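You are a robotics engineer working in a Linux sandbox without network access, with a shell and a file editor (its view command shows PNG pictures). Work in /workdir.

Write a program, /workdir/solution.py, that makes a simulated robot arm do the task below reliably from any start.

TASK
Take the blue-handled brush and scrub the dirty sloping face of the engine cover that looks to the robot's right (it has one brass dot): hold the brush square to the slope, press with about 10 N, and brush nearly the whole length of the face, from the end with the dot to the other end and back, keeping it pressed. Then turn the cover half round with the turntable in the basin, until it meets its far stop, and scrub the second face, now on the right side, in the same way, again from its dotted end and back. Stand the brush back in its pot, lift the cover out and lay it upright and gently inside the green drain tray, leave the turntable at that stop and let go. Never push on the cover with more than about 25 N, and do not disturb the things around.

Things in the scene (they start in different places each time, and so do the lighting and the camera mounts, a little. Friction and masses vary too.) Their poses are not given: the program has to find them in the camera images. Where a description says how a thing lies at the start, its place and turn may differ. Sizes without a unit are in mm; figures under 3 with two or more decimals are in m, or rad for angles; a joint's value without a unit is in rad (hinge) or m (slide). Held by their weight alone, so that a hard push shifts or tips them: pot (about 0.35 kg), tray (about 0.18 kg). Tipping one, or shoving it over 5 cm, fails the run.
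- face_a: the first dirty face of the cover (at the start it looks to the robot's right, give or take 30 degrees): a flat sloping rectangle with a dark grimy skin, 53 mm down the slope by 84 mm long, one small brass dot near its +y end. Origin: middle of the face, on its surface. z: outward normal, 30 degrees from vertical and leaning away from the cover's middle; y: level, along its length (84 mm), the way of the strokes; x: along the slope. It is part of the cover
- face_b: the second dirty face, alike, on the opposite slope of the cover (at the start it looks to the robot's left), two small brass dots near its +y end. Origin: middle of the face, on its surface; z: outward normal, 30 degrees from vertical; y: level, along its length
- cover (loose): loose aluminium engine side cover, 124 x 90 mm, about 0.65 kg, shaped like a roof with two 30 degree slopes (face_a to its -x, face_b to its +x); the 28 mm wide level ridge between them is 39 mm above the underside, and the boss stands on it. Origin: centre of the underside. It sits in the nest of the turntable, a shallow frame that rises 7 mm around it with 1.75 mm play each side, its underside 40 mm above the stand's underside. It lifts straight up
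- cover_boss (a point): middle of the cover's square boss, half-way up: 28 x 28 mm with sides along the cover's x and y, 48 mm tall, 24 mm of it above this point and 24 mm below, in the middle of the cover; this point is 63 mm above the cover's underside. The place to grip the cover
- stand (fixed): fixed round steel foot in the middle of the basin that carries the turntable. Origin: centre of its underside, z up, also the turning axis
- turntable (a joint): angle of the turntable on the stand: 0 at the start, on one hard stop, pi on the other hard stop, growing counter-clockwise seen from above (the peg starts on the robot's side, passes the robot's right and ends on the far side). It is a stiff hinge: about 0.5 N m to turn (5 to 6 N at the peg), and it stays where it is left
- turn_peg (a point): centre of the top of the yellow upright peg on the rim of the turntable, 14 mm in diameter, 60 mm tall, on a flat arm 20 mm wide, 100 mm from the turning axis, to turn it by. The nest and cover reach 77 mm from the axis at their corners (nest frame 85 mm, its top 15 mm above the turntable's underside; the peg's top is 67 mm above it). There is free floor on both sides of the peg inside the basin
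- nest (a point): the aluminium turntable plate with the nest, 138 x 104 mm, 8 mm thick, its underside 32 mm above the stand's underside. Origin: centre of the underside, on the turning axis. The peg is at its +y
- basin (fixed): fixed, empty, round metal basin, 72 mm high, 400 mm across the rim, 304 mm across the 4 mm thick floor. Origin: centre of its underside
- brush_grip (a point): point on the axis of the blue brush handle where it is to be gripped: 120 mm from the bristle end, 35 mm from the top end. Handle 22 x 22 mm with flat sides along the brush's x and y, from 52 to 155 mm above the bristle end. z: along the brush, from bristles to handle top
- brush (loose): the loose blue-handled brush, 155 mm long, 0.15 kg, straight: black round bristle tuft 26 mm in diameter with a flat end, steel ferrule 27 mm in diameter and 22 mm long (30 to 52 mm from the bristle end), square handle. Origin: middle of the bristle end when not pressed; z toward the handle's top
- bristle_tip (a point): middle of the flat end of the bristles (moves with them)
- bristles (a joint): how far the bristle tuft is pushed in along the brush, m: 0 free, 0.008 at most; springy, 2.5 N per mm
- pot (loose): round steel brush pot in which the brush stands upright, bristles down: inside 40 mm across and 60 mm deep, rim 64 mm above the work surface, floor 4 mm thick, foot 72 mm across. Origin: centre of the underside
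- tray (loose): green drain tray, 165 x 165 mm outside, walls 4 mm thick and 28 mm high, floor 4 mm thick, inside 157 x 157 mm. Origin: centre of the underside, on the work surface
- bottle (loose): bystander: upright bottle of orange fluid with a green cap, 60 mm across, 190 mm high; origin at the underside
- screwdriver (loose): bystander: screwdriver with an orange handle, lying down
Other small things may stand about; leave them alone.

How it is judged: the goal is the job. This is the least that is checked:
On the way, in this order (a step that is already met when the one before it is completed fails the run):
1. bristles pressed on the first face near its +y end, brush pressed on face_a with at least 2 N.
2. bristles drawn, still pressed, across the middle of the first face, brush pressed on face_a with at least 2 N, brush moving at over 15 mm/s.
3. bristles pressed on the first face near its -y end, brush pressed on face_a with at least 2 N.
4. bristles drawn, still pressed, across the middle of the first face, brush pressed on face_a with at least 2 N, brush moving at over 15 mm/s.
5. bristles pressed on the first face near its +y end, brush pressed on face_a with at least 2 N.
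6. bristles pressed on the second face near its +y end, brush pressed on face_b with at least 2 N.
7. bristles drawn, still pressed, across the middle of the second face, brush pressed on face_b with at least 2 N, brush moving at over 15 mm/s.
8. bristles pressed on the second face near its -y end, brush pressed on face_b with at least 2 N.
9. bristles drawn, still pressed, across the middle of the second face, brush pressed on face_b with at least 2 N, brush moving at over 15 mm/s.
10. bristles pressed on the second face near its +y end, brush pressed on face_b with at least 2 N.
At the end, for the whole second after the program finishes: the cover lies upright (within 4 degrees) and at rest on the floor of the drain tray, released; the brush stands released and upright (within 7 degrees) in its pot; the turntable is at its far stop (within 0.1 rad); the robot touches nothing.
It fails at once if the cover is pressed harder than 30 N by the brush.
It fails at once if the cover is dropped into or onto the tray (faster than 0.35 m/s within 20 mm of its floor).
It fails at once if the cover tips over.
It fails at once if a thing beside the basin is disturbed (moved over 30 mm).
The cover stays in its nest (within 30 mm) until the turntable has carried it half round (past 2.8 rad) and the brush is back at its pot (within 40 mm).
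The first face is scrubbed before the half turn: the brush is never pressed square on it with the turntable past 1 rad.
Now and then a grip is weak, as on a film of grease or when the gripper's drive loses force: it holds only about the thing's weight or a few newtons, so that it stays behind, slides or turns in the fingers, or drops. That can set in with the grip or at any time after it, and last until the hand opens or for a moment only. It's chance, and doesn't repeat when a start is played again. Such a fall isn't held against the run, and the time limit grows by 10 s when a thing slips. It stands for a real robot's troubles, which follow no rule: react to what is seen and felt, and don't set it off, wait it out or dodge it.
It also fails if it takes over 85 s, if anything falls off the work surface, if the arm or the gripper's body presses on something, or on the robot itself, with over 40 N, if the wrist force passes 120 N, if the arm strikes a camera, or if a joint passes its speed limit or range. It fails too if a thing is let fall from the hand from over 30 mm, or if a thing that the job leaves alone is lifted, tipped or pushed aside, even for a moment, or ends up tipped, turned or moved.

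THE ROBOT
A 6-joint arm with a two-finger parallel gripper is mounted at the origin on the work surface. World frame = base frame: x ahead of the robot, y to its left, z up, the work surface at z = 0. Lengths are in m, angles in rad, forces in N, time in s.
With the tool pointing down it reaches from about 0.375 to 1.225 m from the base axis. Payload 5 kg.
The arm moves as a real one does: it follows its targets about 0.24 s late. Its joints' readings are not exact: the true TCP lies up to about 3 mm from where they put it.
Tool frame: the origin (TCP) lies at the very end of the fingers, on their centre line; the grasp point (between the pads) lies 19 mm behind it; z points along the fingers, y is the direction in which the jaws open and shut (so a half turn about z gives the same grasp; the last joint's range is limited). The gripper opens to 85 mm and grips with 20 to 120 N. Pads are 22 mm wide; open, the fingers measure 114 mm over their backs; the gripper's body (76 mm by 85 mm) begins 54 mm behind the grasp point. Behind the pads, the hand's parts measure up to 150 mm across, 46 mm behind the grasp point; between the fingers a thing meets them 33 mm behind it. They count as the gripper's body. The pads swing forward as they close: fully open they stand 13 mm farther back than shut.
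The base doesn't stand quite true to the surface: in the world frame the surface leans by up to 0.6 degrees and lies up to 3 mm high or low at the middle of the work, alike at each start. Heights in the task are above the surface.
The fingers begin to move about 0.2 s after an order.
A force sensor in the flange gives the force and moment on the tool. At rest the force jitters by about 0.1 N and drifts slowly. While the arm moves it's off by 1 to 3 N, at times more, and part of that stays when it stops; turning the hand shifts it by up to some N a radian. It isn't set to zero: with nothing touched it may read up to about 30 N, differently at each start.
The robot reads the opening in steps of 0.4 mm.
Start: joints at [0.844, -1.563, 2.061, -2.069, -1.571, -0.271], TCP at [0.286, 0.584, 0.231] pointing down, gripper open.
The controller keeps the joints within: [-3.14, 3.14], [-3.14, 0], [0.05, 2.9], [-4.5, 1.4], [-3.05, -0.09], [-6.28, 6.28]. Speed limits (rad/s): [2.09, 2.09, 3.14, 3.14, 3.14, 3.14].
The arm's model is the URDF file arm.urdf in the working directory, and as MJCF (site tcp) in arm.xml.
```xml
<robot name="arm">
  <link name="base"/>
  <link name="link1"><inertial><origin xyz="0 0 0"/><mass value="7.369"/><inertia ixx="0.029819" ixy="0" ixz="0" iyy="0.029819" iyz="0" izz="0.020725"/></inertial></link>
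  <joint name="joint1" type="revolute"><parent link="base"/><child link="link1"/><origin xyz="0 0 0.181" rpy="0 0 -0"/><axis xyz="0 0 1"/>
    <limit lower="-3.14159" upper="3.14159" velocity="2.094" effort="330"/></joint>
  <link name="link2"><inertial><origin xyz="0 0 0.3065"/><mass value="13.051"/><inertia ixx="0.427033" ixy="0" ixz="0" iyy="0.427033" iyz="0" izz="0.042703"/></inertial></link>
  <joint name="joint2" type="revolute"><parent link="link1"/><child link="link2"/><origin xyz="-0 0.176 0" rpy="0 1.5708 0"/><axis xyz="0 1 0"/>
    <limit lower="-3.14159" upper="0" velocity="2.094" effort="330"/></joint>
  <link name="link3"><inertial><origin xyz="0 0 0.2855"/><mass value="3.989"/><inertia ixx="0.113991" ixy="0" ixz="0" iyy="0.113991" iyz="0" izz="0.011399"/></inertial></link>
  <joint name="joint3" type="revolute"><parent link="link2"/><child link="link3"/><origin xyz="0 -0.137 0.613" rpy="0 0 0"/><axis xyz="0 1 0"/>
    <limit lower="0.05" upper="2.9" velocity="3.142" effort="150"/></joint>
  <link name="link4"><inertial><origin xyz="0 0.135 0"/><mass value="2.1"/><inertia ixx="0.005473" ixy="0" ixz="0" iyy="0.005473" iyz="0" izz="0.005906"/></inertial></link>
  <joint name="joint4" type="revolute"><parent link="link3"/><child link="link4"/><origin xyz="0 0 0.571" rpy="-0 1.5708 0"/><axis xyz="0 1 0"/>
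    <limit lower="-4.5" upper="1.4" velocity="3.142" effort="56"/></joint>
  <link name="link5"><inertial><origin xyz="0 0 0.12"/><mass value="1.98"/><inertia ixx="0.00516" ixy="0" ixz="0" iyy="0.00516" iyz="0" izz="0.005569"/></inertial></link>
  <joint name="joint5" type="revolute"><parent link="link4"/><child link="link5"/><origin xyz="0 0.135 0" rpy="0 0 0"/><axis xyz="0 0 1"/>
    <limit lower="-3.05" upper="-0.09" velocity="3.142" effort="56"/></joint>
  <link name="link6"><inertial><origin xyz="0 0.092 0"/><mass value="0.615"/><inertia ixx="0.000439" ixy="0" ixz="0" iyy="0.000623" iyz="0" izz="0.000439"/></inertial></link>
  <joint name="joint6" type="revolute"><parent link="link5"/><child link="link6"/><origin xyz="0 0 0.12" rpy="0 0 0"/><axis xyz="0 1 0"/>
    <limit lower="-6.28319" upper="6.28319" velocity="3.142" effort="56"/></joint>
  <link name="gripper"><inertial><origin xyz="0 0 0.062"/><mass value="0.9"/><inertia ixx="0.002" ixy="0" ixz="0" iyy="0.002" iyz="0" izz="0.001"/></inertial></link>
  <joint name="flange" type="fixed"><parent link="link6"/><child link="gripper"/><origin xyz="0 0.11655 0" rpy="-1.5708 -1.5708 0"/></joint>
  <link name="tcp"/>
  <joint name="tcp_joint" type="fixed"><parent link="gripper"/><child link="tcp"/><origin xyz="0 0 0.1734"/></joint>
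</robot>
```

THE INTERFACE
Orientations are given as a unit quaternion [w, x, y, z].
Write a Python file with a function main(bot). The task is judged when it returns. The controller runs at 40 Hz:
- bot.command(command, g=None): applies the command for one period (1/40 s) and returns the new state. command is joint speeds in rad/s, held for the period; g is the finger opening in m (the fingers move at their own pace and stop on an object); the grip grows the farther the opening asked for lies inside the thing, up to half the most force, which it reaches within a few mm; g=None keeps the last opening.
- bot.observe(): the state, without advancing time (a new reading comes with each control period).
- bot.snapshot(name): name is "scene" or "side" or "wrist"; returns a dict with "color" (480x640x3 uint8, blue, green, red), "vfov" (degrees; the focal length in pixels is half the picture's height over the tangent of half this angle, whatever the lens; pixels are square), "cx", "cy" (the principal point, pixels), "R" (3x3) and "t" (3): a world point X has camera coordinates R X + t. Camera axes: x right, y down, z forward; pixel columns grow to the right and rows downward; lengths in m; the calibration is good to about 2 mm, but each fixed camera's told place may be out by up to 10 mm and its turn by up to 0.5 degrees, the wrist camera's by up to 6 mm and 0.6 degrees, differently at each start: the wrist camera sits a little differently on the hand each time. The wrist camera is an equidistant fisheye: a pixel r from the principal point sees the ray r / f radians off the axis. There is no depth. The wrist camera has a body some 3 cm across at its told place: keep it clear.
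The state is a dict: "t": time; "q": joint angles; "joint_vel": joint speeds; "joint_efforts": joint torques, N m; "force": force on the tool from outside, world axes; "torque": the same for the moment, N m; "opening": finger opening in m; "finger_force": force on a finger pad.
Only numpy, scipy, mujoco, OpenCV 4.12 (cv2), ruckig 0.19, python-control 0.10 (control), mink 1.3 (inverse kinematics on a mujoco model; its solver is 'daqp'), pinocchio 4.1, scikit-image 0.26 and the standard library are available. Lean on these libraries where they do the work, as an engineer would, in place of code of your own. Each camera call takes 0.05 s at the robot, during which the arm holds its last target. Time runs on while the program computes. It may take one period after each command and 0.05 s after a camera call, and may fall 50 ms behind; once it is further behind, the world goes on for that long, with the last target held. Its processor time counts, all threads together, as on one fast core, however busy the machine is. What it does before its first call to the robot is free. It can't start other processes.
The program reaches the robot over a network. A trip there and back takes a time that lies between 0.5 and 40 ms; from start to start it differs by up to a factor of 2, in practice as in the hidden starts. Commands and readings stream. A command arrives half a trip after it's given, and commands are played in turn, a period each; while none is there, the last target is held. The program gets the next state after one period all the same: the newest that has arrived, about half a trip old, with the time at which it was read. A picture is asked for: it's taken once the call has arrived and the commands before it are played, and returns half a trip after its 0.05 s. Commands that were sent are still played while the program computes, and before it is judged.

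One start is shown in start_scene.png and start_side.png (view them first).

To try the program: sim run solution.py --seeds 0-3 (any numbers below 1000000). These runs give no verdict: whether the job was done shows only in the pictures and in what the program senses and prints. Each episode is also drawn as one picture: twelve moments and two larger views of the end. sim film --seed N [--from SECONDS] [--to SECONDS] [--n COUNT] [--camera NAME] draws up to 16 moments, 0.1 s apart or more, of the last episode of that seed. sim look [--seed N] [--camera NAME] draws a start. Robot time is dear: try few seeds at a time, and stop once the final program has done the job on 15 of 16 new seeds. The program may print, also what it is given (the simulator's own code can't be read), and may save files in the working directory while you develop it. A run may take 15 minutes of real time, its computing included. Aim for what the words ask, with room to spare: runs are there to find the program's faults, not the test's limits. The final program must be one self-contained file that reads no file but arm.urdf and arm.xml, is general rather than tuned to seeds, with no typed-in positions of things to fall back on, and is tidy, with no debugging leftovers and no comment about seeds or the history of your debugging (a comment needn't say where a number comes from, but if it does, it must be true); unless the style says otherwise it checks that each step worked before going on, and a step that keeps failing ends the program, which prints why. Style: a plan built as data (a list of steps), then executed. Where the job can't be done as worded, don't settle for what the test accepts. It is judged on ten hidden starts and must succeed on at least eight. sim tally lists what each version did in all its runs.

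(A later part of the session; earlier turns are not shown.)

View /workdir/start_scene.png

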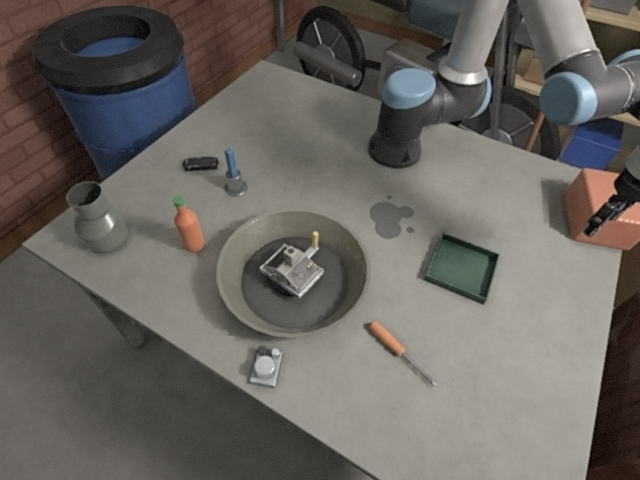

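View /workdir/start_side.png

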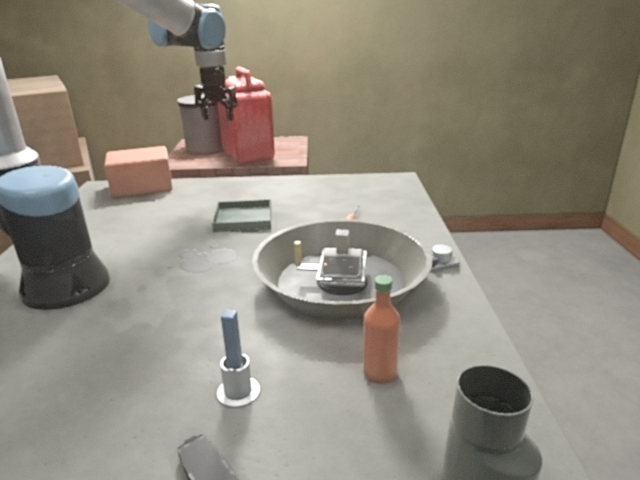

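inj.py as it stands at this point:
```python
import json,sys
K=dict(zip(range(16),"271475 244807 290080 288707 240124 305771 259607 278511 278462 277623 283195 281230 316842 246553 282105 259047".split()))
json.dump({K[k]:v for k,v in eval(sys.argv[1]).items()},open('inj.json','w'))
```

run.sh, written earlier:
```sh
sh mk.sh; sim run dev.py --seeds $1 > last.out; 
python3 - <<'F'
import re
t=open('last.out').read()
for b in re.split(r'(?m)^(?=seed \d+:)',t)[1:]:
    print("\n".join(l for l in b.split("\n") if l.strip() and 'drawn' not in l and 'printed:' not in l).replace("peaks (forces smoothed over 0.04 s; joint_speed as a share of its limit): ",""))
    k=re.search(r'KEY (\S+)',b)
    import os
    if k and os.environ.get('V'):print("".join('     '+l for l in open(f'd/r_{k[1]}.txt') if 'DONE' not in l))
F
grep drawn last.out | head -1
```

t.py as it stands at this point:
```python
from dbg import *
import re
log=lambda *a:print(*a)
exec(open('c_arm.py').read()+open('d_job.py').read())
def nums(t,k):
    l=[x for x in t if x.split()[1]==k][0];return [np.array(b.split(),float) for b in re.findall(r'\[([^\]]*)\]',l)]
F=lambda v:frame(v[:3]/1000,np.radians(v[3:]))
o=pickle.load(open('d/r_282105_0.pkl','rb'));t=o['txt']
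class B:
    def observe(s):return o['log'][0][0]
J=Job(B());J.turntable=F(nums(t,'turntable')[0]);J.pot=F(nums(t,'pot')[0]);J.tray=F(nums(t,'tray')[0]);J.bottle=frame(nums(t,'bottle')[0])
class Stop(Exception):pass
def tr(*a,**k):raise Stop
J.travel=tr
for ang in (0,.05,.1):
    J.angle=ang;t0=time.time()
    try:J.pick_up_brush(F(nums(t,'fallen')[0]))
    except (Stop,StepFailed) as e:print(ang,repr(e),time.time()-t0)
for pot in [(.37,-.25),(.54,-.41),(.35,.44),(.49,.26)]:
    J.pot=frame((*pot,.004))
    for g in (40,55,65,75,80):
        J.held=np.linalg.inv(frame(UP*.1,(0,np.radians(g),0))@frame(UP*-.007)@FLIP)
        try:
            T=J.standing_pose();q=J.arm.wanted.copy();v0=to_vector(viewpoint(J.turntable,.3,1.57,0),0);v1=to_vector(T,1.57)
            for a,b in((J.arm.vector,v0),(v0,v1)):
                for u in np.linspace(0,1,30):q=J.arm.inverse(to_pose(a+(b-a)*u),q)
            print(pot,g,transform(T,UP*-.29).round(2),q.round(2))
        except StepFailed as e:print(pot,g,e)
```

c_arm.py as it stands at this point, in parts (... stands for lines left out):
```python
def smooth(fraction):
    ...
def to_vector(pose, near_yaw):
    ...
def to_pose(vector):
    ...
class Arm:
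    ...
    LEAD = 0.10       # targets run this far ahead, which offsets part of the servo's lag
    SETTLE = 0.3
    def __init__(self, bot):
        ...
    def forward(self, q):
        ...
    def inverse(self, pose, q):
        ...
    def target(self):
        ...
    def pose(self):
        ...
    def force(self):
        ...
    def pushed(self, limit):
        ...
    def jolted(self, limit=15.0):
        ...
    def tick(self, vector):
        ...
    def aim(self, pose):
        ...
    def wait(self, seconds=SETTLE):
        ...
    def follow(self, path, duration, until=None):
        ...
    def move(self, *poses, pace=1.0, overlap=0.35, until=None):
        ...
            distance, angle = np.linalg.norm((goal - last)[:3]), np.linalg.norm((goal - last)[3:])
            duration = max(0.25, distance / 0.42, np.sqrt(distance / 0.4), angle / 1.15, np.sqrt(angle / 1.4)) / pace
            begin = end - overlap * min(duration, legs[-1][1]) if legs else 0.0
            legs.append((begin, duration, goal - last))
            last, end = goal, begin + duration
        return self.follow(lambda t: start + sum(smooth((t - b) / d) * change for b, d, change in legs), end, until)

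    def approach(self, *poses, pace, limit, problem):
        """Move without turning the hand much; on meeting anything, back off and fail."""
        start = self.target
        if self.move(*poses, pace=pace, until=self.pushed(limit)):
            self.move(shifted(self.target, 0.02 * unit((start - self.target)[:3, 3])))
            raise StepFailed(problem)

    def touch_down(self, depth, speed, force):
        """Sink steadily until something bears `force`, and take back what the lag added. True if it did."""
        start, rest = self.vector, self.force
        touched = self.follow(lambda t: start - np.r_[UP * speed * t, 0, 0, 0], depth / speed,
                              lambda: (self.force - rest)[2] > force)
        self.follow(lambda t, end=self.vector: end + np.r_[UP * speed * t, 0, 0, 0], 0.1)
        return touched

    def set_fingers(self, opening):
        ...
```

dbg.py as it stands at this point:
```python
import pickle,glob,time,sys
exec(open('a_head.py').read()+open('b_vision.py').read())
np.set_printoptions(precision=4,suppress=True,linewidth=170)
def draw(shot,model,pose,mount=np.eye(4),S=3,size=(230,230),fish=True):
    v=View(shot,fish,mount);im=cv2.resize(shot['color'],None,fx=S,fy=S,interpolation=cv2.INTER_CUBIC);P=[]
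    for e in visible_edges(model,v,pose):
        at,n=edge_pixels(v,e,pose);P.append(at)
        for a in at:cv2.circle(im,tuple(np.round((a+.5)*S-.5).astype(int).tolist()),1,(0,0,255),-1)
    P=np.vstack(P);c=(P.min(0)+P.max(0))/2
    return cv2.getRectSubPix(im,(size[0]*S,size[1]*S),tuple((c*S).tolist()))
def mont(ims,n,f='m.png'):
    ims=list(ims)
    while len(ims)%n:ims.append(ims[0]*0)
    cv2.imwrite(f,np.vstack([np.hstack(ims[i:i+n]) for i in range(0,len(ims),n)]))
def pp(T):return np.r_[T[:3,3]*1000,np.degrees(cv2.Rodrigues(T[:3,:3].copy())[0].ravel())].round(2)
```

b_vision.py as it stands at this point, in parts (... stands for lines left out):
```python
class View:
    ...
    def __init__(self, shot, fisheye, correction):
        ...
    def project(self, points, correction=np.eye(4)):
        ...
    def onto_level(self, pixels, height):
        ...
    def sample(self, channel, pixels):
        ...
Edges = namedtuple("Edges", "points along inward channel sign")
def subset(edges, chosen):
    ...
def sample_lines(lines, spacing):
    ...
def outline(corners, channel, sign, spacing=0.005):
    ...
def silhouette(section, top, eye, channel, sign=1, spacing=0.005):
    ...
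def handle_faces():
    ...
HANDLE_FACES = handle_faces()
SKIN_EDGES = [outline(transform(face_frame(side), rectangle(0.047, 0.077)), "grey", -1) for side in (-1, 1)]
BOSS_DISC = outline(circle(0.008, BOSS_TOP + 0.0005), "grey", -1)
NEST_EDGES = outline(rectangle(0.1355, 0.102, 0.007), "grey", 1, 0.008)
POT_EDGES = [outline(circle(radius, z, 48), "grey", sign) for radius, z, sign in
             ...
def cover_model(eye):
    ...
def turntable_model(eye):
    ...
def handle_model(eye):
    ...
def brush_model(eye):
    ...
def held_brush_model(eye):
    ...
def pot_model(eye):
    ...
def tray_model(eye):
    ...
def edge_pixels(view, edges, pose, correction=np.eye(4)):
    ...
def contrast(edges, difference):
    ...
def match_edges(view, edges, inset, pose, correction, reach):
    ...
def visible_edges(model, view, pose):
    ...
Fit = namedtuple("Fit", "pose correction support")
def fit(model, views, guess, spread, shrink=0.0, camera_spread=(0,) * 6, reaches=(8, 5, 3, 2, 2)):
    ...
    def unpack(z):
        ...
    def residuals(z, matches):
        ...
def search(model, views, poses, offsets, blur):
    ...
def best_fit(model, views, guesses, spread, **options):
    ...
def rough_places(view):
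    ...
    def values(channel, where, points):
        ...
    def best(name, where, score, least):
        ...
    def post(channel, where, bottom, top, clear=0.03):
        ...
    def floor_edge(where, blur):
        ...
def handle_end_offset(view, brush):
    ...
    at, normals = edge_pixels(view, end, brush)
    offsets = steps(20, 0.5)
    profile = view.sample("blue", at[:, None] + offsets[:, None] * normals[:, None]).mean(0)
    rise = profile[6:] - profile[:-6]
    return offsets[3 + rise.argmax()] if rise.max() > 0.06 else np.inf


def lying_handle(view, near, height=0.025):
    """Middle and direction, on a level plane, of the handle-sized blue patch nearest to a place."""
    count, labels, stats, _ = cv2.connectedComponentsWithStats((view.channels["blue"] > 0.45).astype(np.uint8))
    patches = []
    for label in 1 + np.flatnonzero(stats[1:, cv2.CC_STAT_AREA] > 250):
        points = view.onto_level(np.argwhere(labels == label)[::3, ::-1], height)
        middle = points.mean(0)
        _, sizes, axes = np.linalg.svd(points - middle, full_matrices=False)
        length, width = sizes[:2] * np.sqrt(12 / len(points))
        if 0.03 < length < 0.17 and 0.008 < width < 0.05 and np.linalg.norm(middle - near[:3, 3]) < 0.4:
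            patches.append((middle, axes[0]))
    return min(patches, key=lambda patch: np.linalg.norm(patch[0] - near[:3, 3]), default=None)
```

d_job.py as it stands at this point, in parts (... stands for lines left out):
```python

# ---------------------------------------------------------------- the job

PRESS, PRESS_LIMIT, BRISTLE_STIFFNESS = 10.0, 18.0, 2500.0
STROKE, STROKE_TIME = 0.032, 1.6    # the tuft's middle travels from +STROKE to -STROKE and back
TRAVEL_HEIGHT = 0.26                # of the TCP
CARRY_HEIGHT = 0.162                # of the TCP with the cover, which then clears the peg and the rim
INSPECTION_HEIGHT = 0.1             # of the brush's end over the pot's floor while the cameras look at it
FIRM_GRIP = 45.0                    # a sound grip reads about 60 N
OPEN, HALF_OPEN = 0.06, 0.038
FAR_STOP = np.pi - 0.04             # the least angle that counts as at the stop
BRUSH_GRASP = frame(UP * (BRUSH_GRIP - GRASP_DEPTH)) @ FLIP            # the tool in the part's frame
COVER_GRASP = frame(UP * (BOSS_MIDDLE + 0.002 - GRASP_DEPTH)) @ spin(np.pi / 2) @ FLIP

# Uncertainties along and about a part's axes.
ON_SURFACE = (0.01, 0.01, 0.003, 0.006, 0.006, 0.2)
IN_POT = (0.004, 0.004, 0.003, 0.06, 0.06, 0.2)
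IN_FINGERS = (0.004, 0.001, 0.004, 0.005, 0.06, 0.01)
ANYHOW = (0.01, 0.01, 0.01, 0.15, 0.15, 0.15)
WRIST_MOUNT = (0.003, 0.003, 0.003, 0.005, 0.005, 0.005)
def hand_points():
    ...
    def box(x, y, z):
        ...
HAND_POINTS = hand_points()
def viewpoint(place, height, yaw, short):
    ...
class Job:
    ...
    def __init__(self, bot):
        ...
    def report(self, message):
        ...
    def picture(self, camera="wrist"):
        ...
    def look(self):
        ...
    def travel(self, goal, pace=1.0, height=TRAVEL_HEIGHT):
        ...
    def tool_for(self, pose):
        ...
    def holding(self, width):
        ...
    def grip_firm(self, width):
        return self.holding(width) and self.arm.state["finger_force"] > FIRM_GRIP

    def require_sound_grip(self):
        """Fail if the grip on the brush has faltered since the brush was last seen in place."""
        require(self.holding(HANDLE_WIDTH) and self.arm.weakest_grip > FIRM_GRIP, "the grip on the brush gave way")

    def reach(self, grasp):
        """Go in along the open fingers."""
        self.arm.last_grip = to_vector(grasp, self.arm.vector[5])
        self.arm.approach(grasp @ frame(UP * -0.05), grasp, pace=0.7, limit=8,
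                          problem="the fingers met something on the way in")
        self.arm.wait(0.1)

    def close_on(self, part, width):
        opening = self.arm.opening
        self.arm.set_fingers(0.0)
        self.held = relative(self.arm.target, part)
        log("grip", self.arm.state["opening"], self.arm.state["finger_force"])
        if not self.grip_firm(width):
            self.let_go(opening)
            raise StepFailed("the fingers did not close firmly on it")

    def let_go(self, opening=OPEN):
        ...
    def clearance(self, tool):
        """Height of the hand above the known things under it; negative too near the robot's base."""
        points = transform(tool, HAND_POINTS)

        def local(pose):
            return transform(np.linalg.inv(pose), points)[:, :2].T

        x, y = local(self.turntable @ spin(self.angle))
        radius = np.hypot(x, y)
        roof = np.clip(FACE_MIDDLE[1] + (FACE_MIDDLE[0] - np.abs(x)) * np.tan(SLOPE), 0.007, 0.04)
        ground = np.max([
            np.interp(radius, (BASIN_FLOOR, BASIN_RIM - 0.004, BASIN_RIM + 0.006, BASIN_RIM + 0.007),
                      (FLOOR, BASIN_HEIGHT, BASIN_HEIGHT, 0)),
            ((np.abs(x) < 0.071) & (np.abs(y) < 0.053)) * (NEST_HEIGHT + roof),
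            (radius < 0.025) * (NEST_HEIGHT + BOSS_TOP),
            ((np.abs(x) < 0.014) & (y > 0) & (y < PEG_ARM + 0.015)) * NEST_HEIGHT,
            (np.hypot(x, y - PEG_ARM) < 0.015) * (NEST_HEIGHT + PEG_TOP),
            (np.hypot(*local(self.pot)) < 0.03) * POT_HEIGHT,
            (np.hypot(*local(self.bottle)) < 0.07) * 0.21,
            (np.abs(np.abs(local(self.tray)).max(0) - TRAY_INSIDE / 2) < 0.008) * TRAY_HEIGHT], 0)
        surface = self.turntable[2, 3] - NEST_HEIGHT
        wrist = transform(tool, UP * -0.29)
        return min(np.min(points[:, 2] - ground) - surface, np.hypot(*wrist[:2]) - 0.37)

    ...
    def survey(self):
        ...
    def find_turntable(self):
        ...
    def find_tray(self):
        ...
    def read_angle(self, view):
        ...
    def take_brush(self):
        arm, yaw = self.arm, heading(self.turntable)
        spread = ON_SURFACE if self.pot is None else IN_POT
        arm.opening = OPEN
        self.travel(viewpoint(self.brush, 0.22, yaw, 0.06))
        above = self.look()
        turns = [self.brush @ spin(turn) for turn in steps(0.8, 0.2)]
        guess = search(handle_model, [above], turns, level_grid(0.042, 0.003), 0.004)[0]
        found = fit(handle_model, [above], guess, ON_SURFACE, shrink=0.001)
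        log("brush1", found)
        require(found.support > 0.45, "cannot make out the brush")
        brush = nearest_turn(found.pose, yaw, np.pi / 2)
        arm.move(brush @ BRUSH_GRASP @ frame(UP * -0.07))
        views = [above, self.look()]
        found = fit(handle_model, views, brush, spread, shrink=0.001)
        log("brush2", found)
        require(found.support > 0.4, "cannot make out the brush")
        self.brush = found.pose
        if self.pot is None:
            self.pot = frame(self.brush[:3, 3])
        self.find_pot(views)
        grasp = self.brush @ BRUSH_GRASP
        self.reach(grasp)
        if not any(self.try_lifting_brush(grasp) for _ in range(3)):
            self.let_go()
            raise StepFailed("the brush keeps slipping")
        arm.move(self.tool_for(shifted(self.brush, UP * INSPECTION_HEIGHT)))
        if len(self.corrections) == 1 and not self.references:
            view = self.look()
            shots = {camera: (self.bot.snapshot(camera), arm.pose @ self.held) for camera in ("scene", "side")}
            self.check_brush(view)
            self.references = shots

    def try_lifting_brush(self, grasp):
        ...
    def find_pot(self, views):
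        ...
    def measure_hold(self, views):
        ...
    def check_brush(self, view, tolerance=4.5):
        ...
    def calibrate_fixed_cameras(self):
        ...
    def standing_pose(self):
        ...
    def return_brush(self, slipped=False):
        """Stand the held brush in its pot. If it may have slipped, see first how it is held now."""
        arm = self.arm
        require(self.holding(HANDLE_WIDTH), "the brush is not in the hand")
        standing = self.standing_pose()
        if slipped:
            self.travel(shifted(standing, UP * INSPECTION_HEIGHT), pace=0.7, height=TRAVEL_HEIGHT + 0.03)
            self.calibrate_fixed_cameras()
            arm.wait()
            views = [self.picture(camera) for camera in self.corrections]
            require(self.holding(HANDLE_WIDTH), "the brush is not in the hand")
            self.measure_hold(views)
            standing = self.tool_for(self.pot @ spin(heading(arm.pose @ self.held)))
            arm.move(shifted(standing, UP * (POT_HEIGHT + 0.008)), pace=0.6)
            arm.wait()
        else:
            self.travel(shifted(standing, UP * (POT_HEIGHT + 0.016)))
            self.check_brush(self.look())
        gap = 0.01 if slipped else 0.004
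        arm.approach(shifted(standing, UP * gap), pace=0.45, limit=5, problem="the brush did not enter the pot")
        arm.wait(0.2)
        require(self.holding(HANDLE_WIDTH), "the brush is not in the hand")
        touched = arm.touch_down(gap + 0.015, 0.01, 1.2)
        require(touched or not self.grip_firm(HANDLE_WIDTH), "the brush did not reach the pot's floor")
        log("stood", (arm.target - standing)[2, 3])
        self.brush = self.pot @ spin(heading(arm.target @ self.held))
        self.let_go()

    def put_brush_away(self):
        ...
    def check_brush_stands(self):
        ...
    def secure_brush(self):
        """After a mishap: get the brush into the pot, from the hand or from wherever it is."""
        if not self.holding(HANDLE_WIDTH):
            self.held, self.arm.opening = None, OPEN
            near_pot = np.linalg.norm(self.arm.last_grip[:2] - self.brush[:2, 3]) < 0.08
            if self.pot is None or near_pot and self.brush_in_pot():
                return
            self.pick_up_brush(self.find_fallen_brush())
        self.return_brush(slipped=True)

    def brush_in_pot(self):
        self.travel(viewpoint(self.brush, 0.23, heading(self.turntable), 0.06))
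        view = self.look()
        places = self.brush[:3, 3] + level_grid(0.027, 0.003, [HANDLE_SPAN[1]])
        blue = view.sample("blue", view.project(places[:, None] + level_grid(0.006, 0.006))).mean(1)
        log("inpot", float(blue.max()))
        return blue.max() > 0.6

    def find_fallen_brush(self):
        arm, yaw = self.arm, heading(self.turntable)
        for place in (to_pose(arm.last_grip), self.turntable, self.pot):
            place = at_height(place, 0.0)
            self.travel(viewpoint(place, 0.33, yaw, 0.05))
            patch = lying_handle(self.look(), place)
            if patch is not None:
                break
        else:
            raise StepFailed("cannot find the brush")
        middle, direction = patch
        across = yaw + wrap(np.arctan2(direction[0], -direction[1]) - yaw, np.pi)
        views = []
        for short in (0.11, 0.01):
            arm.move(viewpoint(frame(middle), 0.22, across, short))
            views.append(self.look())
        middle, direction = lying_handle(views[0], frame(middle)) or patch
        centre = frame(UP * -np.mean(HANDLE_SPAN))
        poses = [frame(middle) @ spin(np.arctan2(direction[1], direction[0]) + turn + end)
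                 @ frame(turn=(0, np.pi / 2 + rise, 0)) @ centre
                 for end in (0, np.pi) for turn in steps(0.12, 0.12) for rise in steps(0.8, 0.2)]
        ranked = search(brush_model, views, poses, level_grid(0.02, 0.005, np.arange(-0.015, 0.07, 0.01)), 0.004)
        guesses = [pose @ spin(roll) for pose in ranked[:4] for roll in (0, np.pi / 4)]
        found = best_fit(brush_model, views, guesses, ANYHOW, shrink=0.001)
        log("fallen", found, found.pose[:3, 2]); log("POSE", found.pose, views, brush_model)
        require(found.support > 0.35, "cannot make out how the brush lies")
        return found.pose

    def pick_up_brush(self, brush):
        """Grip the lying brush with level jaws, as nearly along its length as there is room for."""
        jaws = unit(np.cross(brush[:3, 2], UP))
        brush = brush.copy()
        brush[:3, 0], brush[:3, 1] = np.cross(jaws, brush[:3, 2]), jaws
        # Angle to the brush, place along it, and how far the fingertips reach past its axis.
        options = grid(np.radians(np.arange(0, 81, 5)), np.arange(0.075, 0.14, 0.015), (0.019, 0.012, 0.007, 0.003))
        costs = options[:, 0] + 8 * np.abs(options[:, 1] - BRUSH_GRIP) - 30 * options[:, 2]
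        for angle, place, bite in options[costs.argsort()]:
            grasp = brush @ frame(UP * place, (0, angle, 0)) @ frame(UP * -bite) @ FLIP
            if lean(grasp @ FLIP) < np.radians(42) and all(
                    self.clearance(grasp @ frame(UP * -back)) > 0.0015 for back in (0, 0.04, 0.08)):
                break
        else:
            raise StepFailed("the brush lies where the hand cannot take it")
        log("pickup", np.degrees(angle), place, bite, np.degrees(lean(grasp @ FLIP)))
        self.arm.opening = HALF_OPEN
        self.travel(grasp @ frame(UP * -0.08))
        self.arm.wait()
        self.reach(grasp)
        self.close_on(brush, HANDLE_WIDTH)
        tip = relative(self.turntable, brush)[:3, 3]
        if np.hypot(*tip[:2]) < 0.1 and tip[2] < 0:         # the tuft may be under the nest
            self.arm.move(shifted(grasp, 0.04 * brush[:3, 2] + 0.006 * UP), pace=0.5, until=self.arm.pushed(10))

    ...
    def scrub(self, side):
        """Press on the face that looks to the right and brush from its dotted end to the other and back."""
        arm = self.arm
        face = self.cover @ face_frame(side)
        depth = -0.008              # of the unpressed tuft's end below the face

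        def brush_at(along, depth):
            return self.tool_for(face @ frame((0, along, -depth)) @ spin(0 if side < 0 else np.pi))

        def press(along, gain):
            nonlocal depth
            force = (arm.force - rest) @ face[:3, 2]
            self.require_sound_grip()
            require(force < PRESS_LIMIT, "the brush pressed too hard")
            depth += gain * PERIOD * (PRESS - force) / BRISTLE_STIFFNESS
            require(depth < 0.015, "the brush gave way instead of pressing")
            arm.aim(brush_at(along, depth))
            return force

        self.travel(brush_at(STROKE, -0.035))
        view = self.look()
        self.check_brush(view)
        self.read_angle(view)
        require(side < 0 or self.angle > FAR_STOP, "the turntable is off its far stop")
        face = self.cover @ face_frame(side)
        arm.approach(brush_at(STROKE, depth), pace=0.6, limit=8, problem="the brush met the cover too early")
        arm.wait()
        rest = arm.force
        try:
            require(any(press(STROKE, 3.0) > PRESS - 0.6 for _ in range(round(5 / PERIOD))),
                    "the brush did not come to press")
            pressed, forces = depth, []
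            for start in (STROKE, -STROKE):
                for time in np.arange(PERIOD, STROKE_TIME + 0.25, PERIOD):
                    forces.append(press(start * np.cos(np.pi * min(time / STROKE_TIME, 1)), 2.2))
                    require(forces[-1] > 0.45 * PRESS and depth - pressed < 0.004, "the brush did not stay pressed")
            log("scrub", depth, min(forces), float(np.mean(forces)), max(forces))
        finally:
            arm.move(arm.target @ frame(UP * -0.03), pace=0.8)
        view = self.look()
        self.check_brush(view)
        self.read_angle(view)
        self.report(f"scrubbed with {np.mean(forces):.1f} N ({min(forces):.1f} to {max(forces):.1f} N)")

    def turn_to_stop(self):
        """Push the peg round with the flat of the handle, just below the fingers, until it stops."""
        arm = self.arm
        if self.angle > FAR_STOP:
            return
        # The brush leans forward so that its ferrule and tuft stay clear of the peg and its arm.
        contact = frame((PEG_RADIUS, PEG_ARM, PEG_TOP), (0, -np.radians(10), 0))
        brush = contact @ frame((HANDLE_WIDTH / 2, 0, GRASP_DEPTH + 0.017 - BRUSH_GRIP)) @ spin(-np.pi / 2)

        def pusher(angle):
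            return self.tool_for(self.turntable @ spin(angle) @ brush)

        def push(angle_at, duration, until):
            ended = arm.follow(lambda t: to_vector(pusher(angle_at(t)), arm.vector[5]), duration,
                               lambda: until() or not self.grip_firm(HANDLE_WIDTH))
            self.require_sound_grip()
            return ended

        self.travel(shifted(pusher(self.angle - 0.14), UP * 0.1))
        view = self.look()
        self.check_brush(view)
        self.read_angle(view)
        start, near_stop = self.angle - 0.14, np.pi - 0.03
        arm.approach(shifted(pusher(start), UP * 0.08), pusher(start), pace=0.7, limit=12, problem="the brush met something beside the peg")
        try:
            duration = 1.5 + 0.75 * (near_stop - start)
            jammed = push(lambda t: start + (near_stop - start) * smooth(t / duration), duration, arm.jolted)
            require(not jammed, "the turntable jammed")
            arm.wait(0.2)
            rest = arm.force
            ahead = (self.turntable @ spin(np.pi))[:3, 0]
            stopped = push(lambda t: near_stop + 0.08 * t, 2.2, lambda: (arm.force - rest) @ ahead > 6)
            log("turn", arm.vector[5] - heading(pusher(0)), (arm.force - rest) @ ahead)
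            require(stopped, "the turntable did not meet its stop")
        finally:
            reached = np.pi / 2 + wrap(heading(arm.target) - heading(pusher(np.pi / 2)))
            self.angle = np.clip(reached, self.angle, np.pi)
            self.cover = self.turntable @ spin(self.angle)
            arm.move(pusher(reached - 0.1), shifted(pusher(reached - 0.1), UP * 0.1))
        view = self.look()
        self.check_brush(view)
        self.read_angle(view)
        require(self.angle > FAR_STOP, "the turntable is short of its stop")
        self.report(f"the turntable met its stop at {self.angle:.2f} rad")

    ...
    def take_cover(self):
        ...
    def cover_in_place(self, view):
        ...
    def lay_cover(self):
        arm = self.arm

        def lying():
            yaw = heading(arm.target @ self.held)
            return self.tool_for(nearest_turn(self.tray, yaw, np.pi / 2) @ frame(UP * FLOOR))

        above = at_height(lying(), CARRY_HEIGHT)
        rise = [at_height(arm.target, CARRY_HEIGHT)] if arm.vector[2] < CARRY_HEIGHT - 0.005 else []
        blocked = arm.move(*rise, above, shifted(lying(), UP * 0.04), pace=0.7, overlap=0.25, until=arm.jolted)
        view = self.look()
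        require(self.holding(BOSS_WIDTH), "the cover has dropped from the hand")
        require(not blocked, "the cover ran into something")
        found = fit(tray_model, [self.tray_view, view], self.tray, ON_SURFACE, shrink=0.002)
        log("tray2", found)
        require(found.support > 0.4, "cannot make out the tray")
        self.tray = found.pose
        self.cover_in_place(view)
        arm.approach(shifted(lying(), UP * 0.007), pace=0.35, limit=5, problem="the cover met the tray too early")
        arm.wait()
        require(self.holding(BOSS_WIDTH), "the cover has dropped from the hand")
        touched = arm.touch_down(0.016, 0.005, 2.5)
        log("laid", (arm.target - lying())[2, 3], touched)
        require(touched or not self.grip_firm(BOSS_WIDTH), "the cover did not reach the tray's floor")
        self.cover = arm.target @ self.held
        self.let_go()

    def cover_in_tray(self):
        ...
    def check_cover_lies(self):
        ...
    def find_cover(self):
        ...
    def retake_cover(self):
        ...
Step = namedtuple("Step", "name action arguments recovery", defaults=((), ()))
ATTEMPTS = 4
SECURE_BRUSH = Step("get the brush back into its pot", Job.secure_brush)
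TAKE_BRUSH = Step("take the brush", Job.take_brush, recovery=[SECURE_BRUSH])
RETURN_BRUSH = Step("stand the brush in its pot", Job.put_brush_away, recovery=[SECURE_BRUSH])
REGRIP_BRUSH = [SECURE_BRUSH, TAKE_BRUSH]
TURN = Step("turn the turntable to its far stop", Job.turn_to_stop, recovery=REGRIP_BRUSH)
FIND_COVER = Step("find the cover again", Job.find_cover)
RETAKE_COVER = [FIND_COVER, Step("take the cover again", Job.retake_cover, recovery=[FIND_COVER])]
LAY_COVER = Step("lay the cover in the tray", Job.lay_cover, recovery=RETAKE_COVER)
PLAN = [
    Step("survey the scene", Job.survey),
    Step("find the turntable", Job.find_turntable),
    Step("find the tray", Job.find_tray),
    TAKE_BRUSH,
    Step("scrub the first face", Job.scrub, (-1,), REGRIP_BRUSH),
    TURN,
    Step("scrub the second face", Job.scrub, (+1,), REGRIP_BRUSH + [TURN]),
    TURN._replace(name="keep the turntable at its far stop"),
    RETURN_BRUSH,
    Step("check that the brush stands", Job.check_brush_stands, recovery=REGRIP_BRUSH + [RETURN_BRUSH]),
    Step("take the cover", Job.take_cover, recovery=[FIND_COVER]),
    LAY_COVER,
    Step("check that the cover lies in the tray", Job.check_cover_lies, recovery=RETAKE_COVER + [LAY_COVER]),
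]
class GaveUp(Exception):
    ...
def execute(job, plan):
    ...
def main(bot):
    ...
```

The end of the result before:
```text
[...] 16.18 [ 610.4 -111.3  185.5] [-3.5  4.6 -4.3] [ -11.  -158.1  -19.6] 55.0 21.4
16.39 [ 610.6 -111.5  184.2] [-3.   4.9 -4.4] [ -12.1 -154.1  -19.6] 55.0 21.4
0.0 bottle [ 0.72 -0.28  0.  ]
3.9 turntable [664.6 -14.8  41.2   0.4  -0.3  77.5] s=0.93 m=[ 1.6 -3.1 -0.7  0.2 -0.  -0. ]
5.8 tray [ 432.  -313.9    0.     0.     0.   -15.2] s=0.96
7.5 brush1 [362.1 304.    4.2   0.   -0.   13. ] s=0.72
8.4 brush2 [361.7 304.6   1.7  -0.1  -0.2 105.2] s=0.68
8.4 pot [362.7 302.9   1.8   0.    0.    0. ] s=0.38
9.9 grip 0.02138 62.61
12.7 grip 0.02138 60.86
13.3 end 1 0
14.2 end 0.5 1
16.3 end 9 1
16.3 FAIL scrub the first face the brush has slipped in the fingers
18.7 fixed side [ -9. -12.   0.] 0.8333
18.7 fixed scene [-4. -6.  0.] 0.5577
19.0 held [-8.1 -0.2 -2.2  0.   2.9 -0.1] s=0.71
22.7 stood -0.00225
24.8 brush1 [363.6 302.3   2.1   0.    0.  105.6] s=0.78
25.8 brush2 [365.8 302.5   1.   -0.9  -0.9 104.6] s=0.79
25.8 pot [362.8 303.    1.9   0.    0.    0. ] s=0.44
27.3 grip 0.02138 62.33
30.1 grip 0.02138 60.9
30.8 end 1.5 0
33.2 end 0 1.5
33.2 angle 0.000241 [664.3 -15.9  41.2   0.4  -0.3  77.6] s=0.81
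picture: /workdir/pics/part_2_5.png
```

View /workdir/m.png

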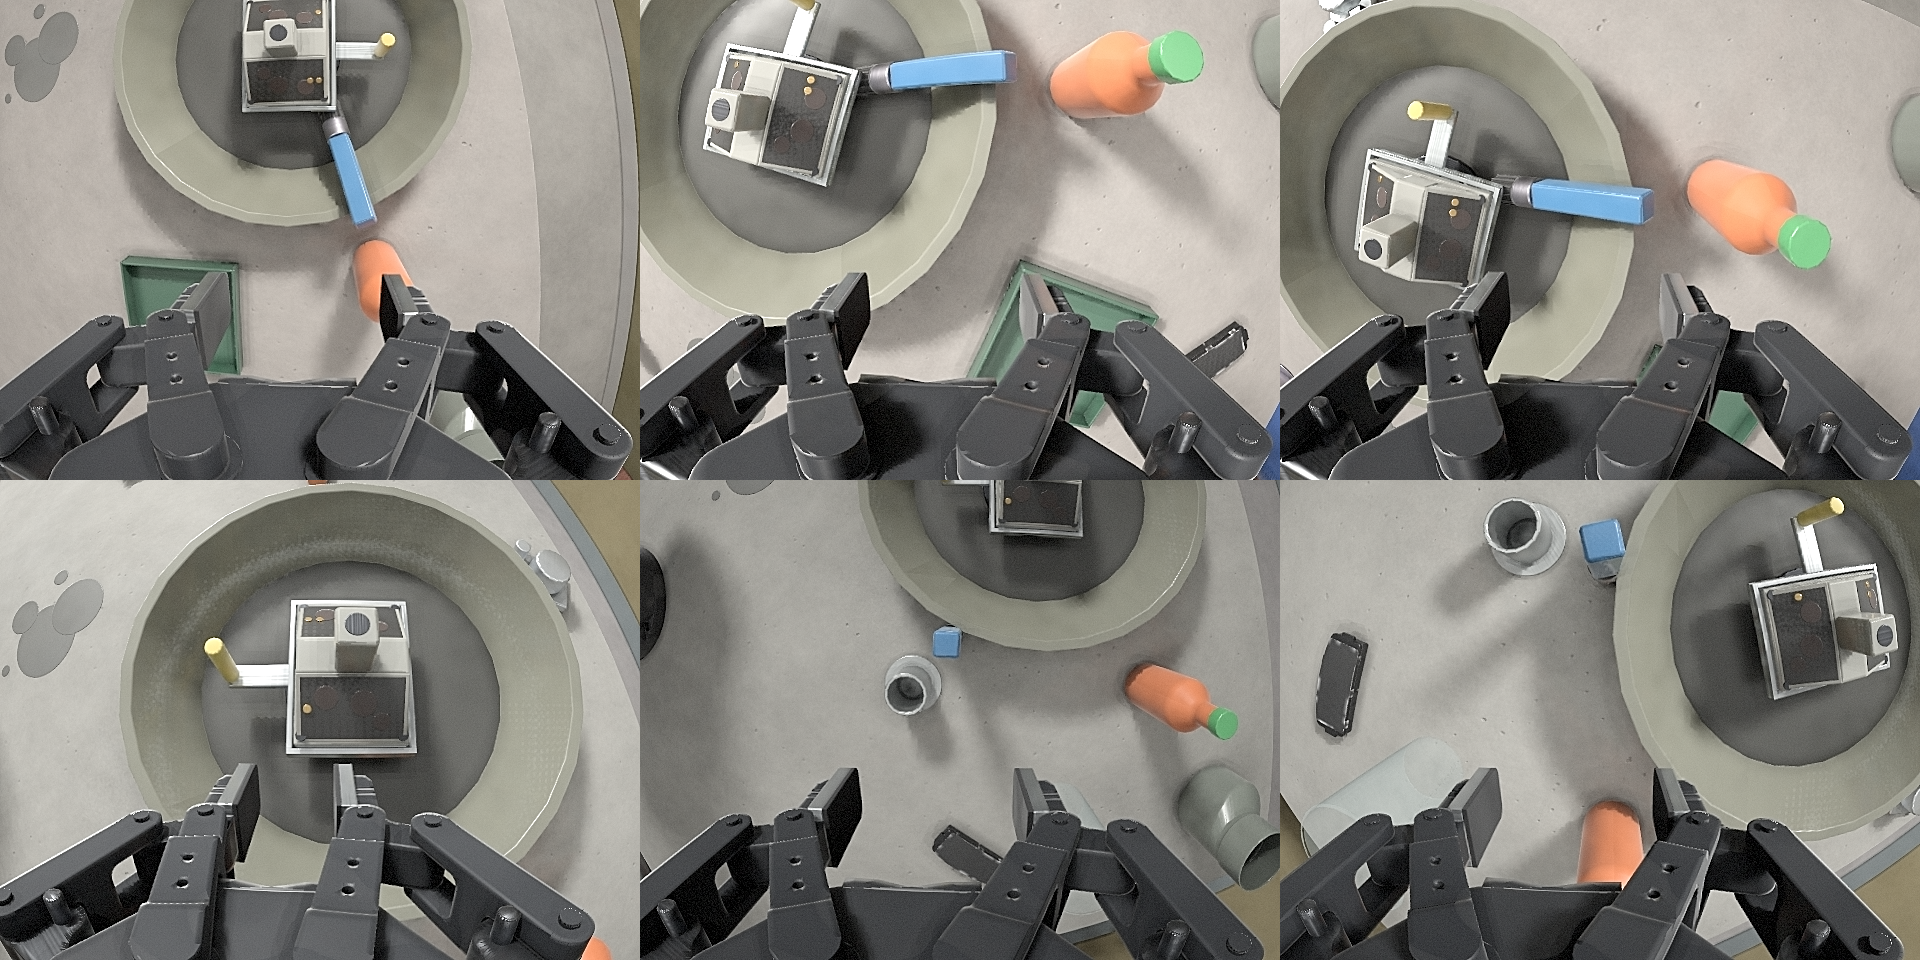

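```bash
cd /workdir; cat > t.py <<'E'
from dbg import *
import re
def nums(t,k):
    l=[x for x in t if x.split()[1]==k][0];return [np.array(b.split(),float) for b in re.findall(r'\[([^\]]*)\]',l)]
F=lambda v:frame(v[:3]/1000,np.radians(v[3:]))
o=pickle.load(open('d/r_305771_2.pkl','rb'));T,m=map(F,nums(o['txt'],'turntable'));V=[View(s,True,m) for s in o['shots'][1:3]]
for z in (.004,.072):
    rs=np.arange(.13,.215,.002);p=np.array([np.median(np.concatenate([np.diff(v.sample('grey',v.project(transform(T,np.stack([circle(r+d,z-.044,90) for d in(-.001,.001)],1))))).ravel() for v in V])) for r in rs])
    print(z,[(round(r*1000),round(float(x),2)) for r,x in zip(rs,p) if abs(x)>.02])
E
python3 t.py
python3 - <<'E'
def R(a,b,n=1):
    global s
    assert s.count(a)>=1,a
    s=s.replace(a,b)
def S(a,b,new):
    global s
    i=s.index(a);j=s.index(b,i);s=s[:i]+new+s[j:]
s=open('c_arm.py').read()
S('''    def approach(''','''    def touch_down''','''    def approach(self, *poses, pace, limit, problem):
        """Move without turning the hand much, and settle; on meeting anything, back off and fail."""
        start, pushed = self.target, self.pushed(limit)
        if self.move(*poses, pace=pace, until=pushed) or self.follow(lambda t: self.vector, 0.19, pushed):
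            self.move(shifted(self.target, 0.02 * unit((start - self.target)[:3, 3])))
            raise StepFailed(problem)

''')
open('c_arm.py','w').write(s)
s=open('b_vision.py').read()
S('def lying_handle','XXXX' if 0 else '    count, labels','''Patch = namedtuple("Patch", "middle direction standing")


def find_handle(view, near, height=0.025):
    """The handle-sized blue patch nearest to a place, as if it lay on a level plane; None if there is none."""
''')
S('''        if 0.03 < length''','''    return min(patches''','''        if 0.02 < length < 0.17 and 0.008 < width < 0.05 and np.linalg.norm(middle - near[:3, 3]) < 0.4:
            patches.append(Patch(middle, axes[0], length < 2.3 * width))
''')
R("patch[0] - near","patch.middle - near");R("count, labels, stats, _","_, labels, stats, _")
open('b_vision.py','w').write(s)
s=open('d_job.py').read()
R("FIRM_GRIP = 45.0","FIRM_GRIP = 52.0");R("0.032, 1.6 ","0.032, 1.4 ");R("1.5 + 0.75 * (near_stop","1.4 + 0.65 * (near_stop")
R("press(STROKE, 3.0) > PRESS - 0.6","press(STROKE, 3.6) > PRESS - 0.6")
S('''    def reach(self''','''    def close_on''','''    def reach(self, grasp):
        """Go in along the open fingers."""
        self.arm.last_grip = to_vector(grasp, self.arm.vector[5])
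        self.arm.approach(grasp @ frame(UP * -0.05), grasp, pace=0.7, limit=8,
                          problem="the fingers met something on the way in")

''')
R('''        self.reach(grasp)
        self.close_on(brush, HANDLE_WIDTH)
''','''        self.reach(grasp @ frame(UP * -0.016))
        # The brush's height is not well known, so the fingertips may meet what it lies on.
        if self.arm.move(grasp, pace=0.17, until=self.arm.pushed(4)):
            self.arm.move(self.arm.pose @ frame(UP * -0.004))
        self.close_on(brush, HANDLE_WIDTH)
''')
R("self.arm.move(shifted(grasp, 0.04 * brush[:3, 2] + 0.006 * UP), pace=0.5,","self.arm.move(shifted(self.arm.target, 0.04 * brush[:3, 2] + 0.006 * UP), pace=0.5,\n                         ")
R('''            np.interp(radius, (BASIN_FLOOR, BASIN_RIM - 0.004, BASIN_RIM + 0.006, BASIN_RIM + 0.007),''','''            np.interp(radius, (BASIN_FLOOR - 0.01, BASIN_RIM - 0.02, BASIN_RIM + 0.006, BASIN_RIM + 0.007),''')
S('''            self.pick_up_brush(self.find_fallen_brush())''','''    def brush_in_pot''','''            patch = self.spot_brush()
            if patch.standing:
                self.brush = frame(patch.middle)
                self.take_brush()
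                self.return_brush()
                return
            self.pick_up_brush(self.measure_lying_brush(patch))
        self.return_brush(slipped=True)

''')
S('''    def find_fallen_brush''','''        centre = frame(UP''','''    def spot_brush(self):
        """Look for the brush from above where it was lost, and then over the basin and the pot."""
        yaw = heading(self.turntable)
        for place in (to_pose(self.arm.last_grip), self.turntable, self.pot):
            place = at_height(place, 0.0)
            self.travel(viewpoint(place, 0.33, yaw, 0.05))
            view = self.look()
            patch = find_handle(view, place)
            if patch is not None and patch.standing:
                top = view.onto_level(view.project(patch.middle[None]), HANDLE_SPAN[1] - 0.02)[0]
                return patch._replace(middle=top * (1, 1, 0) + UP * FLOOR)
            if patch is not None:
                return patch
        raise StepFailed("cannot find the brush")

    def measure_lying_brush(self, patch):
        """Two views from either side of it."""
        yaw = heading(self.turntable)
        across = yaw + wrap(np.arctan2(patch.direction[0], -patch.direction[1]) - yaw, np.pi)
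        views = []
        for short in (0.105, -0.03):
            self.arm.move(viewpoint(frame(patch.middle), 0.225, across, short))
            views.append(self.look())
        middle, direction, _ = find_handle(views[0], frame(patch.middle)) or patch
''')
R('''        arm.approach(shifted(standing, UP * gap), pace=0.45, limit=5, problem="the brush did not enter the pot")
        arm.wait(0.2)
''','''        arm.approach(shifted(standing, UP * gap), pace=0.45, limit=5, problem="the brush did not enter the pot")
''')
R('''problem="the brush met the cover too early")
        arm.wait()''','''problem="the brush met the cover too early")
        arm.wait(0.15)''')
R('''problem="the cover met the tray too early")
        arm.wait()''','''problem="the cover met the tray too early")
        arm.wait(0.1)''')
R("shifted(lying(), UP * 0.007), pace=0.35","shifted(lying(), UP * 0.008), pace=0.35")
open('d_job.py','w').write(s)
E
python3 inj.py '{5:("turn the turntable to its far stop",1.9,.03,99),7:("take the brush",0.5,.03,99),10:("take the brush",5,.03,99),13:("scrub the first face",5.2,.03,99)}'; V=1 sh run.sh 5,7,10,13 | grep -v -e brush1 -e bottle -e angle -e 'tray[2 ]' -e ' end ' -e heldcover -e ' grip 0' -e ' pot \[' -e scrubbed
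```

```text
0.004 [(134, -0.02), (136, -0.02)]
0.072 []
seed 5: ran (61.05 s, 2.12 s of it while the program computed)
  {'wrist_N': 17.57, 'joint_speed': 0.75}
    13.7 s: could not scrub the first face: the brush has slipped in the fingers
    42.4 s: the turntable met its stop at 3.15 rad
    45.7 s: could not scrub the second face: the grip on the brush gave way
    48.8 s: could not get the brush back into its pot: the brush lies where the hand cannot take it
    52.1 s: could not get the brush back into its pot: the brush lies where the hand cannot take it
    55.5 s: could not get the brush back into its pot: the brush lies where the hand cannot take it
    58.9 s: could not get the brush back into its pot: the brush lies where the hand cannot take it
    58.9 s: stopped: could not get the brush back into its pot in 4 tries: the brush lies where the hand cannot take it
    WEAK (12.3, 44.442375898361206) (12.8, 34.68439221382141)
    KEY 305771_3
     3.9 turntable [664.6 -14.8  41.2   0.4  -0.3  77.5] s=0.93 m=[ 1.6 -3.1 -0.7  0.2 -0.  -0. ]
     8.5 brush2 [361.8 304.6   1.8  -0.1  -0.2 105.1] s=0.68
     13.7 FAIL scrub the first face the brush has slipped in the fingers
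     16.1 fixed side [-9. -6.  0.] 0.7738
     16.1 fixed scene [-5. -4.  0.] 0.4904
     16.4 held [-6.4 -0.4  2.7  0.1  3.4 -0.2] s=0.73
     19.5 stood 0.003
     22.6 brush2 [365.4 303.    0.7  -0.7  -1.  103.8] s=0.80
     32.9 scrub 0.008804 9.098 9.879 10.94
     41.4 turn 3.182 7.117
     44.3 INJECT ['turn the turntable to its far stop', 1.9, 0.03, 99]
     45.7 FAIL scrub the second face the grip on the brush gave way
     48.8 fallen [ 709.6 -119.4   -0.1 -107.1   22.9  114.3] s=0.67 [-0.89  0.45  0.08]
     48.8 FAIL get the brush back into its pot the brush lies where the hand cannot take it
     52.1 fallen [ 712.1 -116.4   16.9   96.2  -69.3 -117.3] s=0.64 [-0.9   0.45  0.  ]
     52.1 FAIL get the brush back into its pot the brush lies where the hand cannot take it
     55.5 fallen [ 709.2 -119.4   -1.1 -104.5   25.9  118.1] s=0.63 [-0.88  0.46  0.12]
     55.5 FAIL get the brush back into its pot the brush lies where the hand cannot take it
     58.9 fallen [ 710.9 -117.3    7.  -107.4   23.2  115. ] s=0.61 [-0.89  0.45  0.08]
     58.9 FAIL get the brush back into its pot the brush lies where the hand cannot take it

seed 7: ran (78.61 s, 0.97 s of it while the program computed)
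  {'wrist_N': 17.2, 'joint_speed': 0.75}
    13.8 s: could not scrub the first face: the brush is not in the hand
    52.5 s: the turntable met its stop at 3.15 rad
    65.5 s: the brush stands in its pot, 1.0 degrees off upright
    76.9 s: the cover lies in the tray, 0.4 degrees off level
    76.9 s: the job is done
    KEY 278511_2
     3.9 turntable [626.8 -68.4  44.8   0.3  -0.3  75. ] s=0.93 m=[-1.6  0.6  0.1 -0.2 -0.  -0. ]
     9.1 brush2 [ 420.6 -266.7    0.7    0.1   -0.    55.1] s=0.72
     12.7 INJECT ['take the brush', 0.5, 0.03, 99]
     13.8 FAIL scrub the first face the brush is not in the hand
     17.3 fallen [ 526.2 -230.8   10.4   98.6   43.6  -95.2] s=0.82 [-0.64 -0.77 -0.02]
     17.3 pickup 75 0.135 0.003 15.89
     25.8 fixed side [-7. -7.  0.] 0.5096
     25.8 fixed scene [12. -6.  0.] 0.8365
     26.1 held [-32.9   0.5   9.1  -0.   10.6  -0. ] s=0.50
     29.8 stood -0.00125
     33.4 brush2 [ 419.  -271.2    0.6    0.4    0.5   57.2] s=0.87
     43.1 scrub 0.008275 8.829 9.798 10.59
     51.5 turn 3.17 6.914
     60.0 scrub 0.007813 7.691 9.679 10.96
     64.1 stood -0.00025
     65.5 standing [ 421.8 -265.9    0.5    0.9   -0.5   58.6] s=0.88
     67.5 cover [ 625.4  -66.5   44.7    0.2    0.4 -104.9] s=0.92
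     75.5 laid 0.0035 True
     76.9 lying [462.2 450.2   8.4   0.3   0.3 -72.5] s=0.89

seed 10: ran (28.82 s, 0.6 s of it while the program computed)
  {'wrist_N': 13.16, 'joint_speed': 0.74}
    17.5 s: could not scrub the first face: the grip on the brush gave way
    27.2 s: could not get the brush back into its pot: there is no room to stand the brush in its pot as it is held
    27.2 s: could not get the brush back into its pot: there is no room to stand the brush in its pot as it is held
    27.2 s: could not get the brush back into its pot: there is no room to stand the brush in its pot as it is held
    27.2 s: could not get the brush back into its pot: there is no room to stand the brush in its pot as it is held
    27.2 s: stopped: could not get the brush back into its pot in 4 tries: there is no room to stand the brush in its pot as it is held
    KEY 283195_1
     3.7 turntable [562.    6.8  41.7   0.5  -0.4  71. ] s=0.93 m=[-3.5  3.5  1.1 -0.  -0.3 -0.1]
     8.8 brush2 [ 511.8 -367.7   -0.2    0.1   -0.1   92.4] s=0.70
     16.9 INJECT ['take the brush', 5, 0.03, 99]
     17.5 FAIL scrub the first face the grip on the brush gave way
     21.4 fallen [575.6 -55.7   8.6  59.   42.9 -98.8] s=0.75 [-0.3  -0.84  0.46]
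     21.4 pickup 40 0.075 0.019 22.84
     27.2 FAIL get the brush back into its pot there is no room to stand the brush in its pot as it is held
     27.2 FAIL get the brush back into its pot there is no room to stand the brush in its pot as it is held
     27.2 FAIL get the brush back into its pot there is no room to stand the brush in its pot as it is held
     27.2 FAIL get the brush back into its pot there is no room to stand the brush in its pot as it is held

seed 13: ran (41.39 s, 2.45 s of it while the program computed)
  {'wrist_N': 9.37, 'joint_speed': 0.75}
    26.0 s: could not turn the turntable to its far stop: the grip on the brush gave way
    28.8 s: could not get the brush back into its pot: the brush lies where the hand cannot take it
    32.3 s: could not get the brush back into its pot: the brush lies where the hand cannot take it
    35.8 s: could not get the brush back into its pot: the brush lies where the hand cannot take it
    39.3 s: could not get the brush back into its pot: the brush lies where the hand cannot take it
    39.3 s: stopped: could not get the brush back into its pot in 4 tries: the brush lies where the hand cannot take it
    KEY 246553_1
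4 run
     3.8 turntable [633.8  36.   46.7   0.3  -0.5  76.4] s=0.93 m=[ 2.7  0.7 -0.2  0.2  0.2  0. ]
     8.5 brush2 [346.  354.4   5.7  -0.2  -0.3 107.5] s=0.76
     19.2 scrub 0.00799 8.963 9.908 11
     25.1 INJECT ['scrub the first face', 5.2, 0.03, 99]
     26.0 FAIL turn the turntable to its far stop the grip on the brush gave way
     28.8 fallen [519.8 -37.5  18.9   5.1  73.1   2.6] s=0.72 [ 0.96 -0.04  0.29]
     28.8 FAIL get the brush back into its pot the brush lies where the hand cannot take it
     32.3 fallen [519.9 -37.7  18.4   4.8  73.1   2.5] s=0.79 [ 0.96 -0.04  0.29]
     32.3 FAIL get the brush back into its pot the brush lies where the hand cannot take it
     35.8 fallen [519.9 -37.6  17.9   4.3  72.9   1.7] s=0.80 [ 0.96 -0.04  0.29]
     35.8 FAIL get the brush back into its pot the brush lies where the hand cannot take it
     39.3 fallen [520.1 -37.5  17.3   4.2  72.6   1.6] s=0.81 [ 0.95 -0.04  0.3 ]
     39.3 FAIL get the brush back into its pot the brush lies where the hand cannot take it

seed 5 drawn, picture: /workdir/pics/film_65_5.png
```

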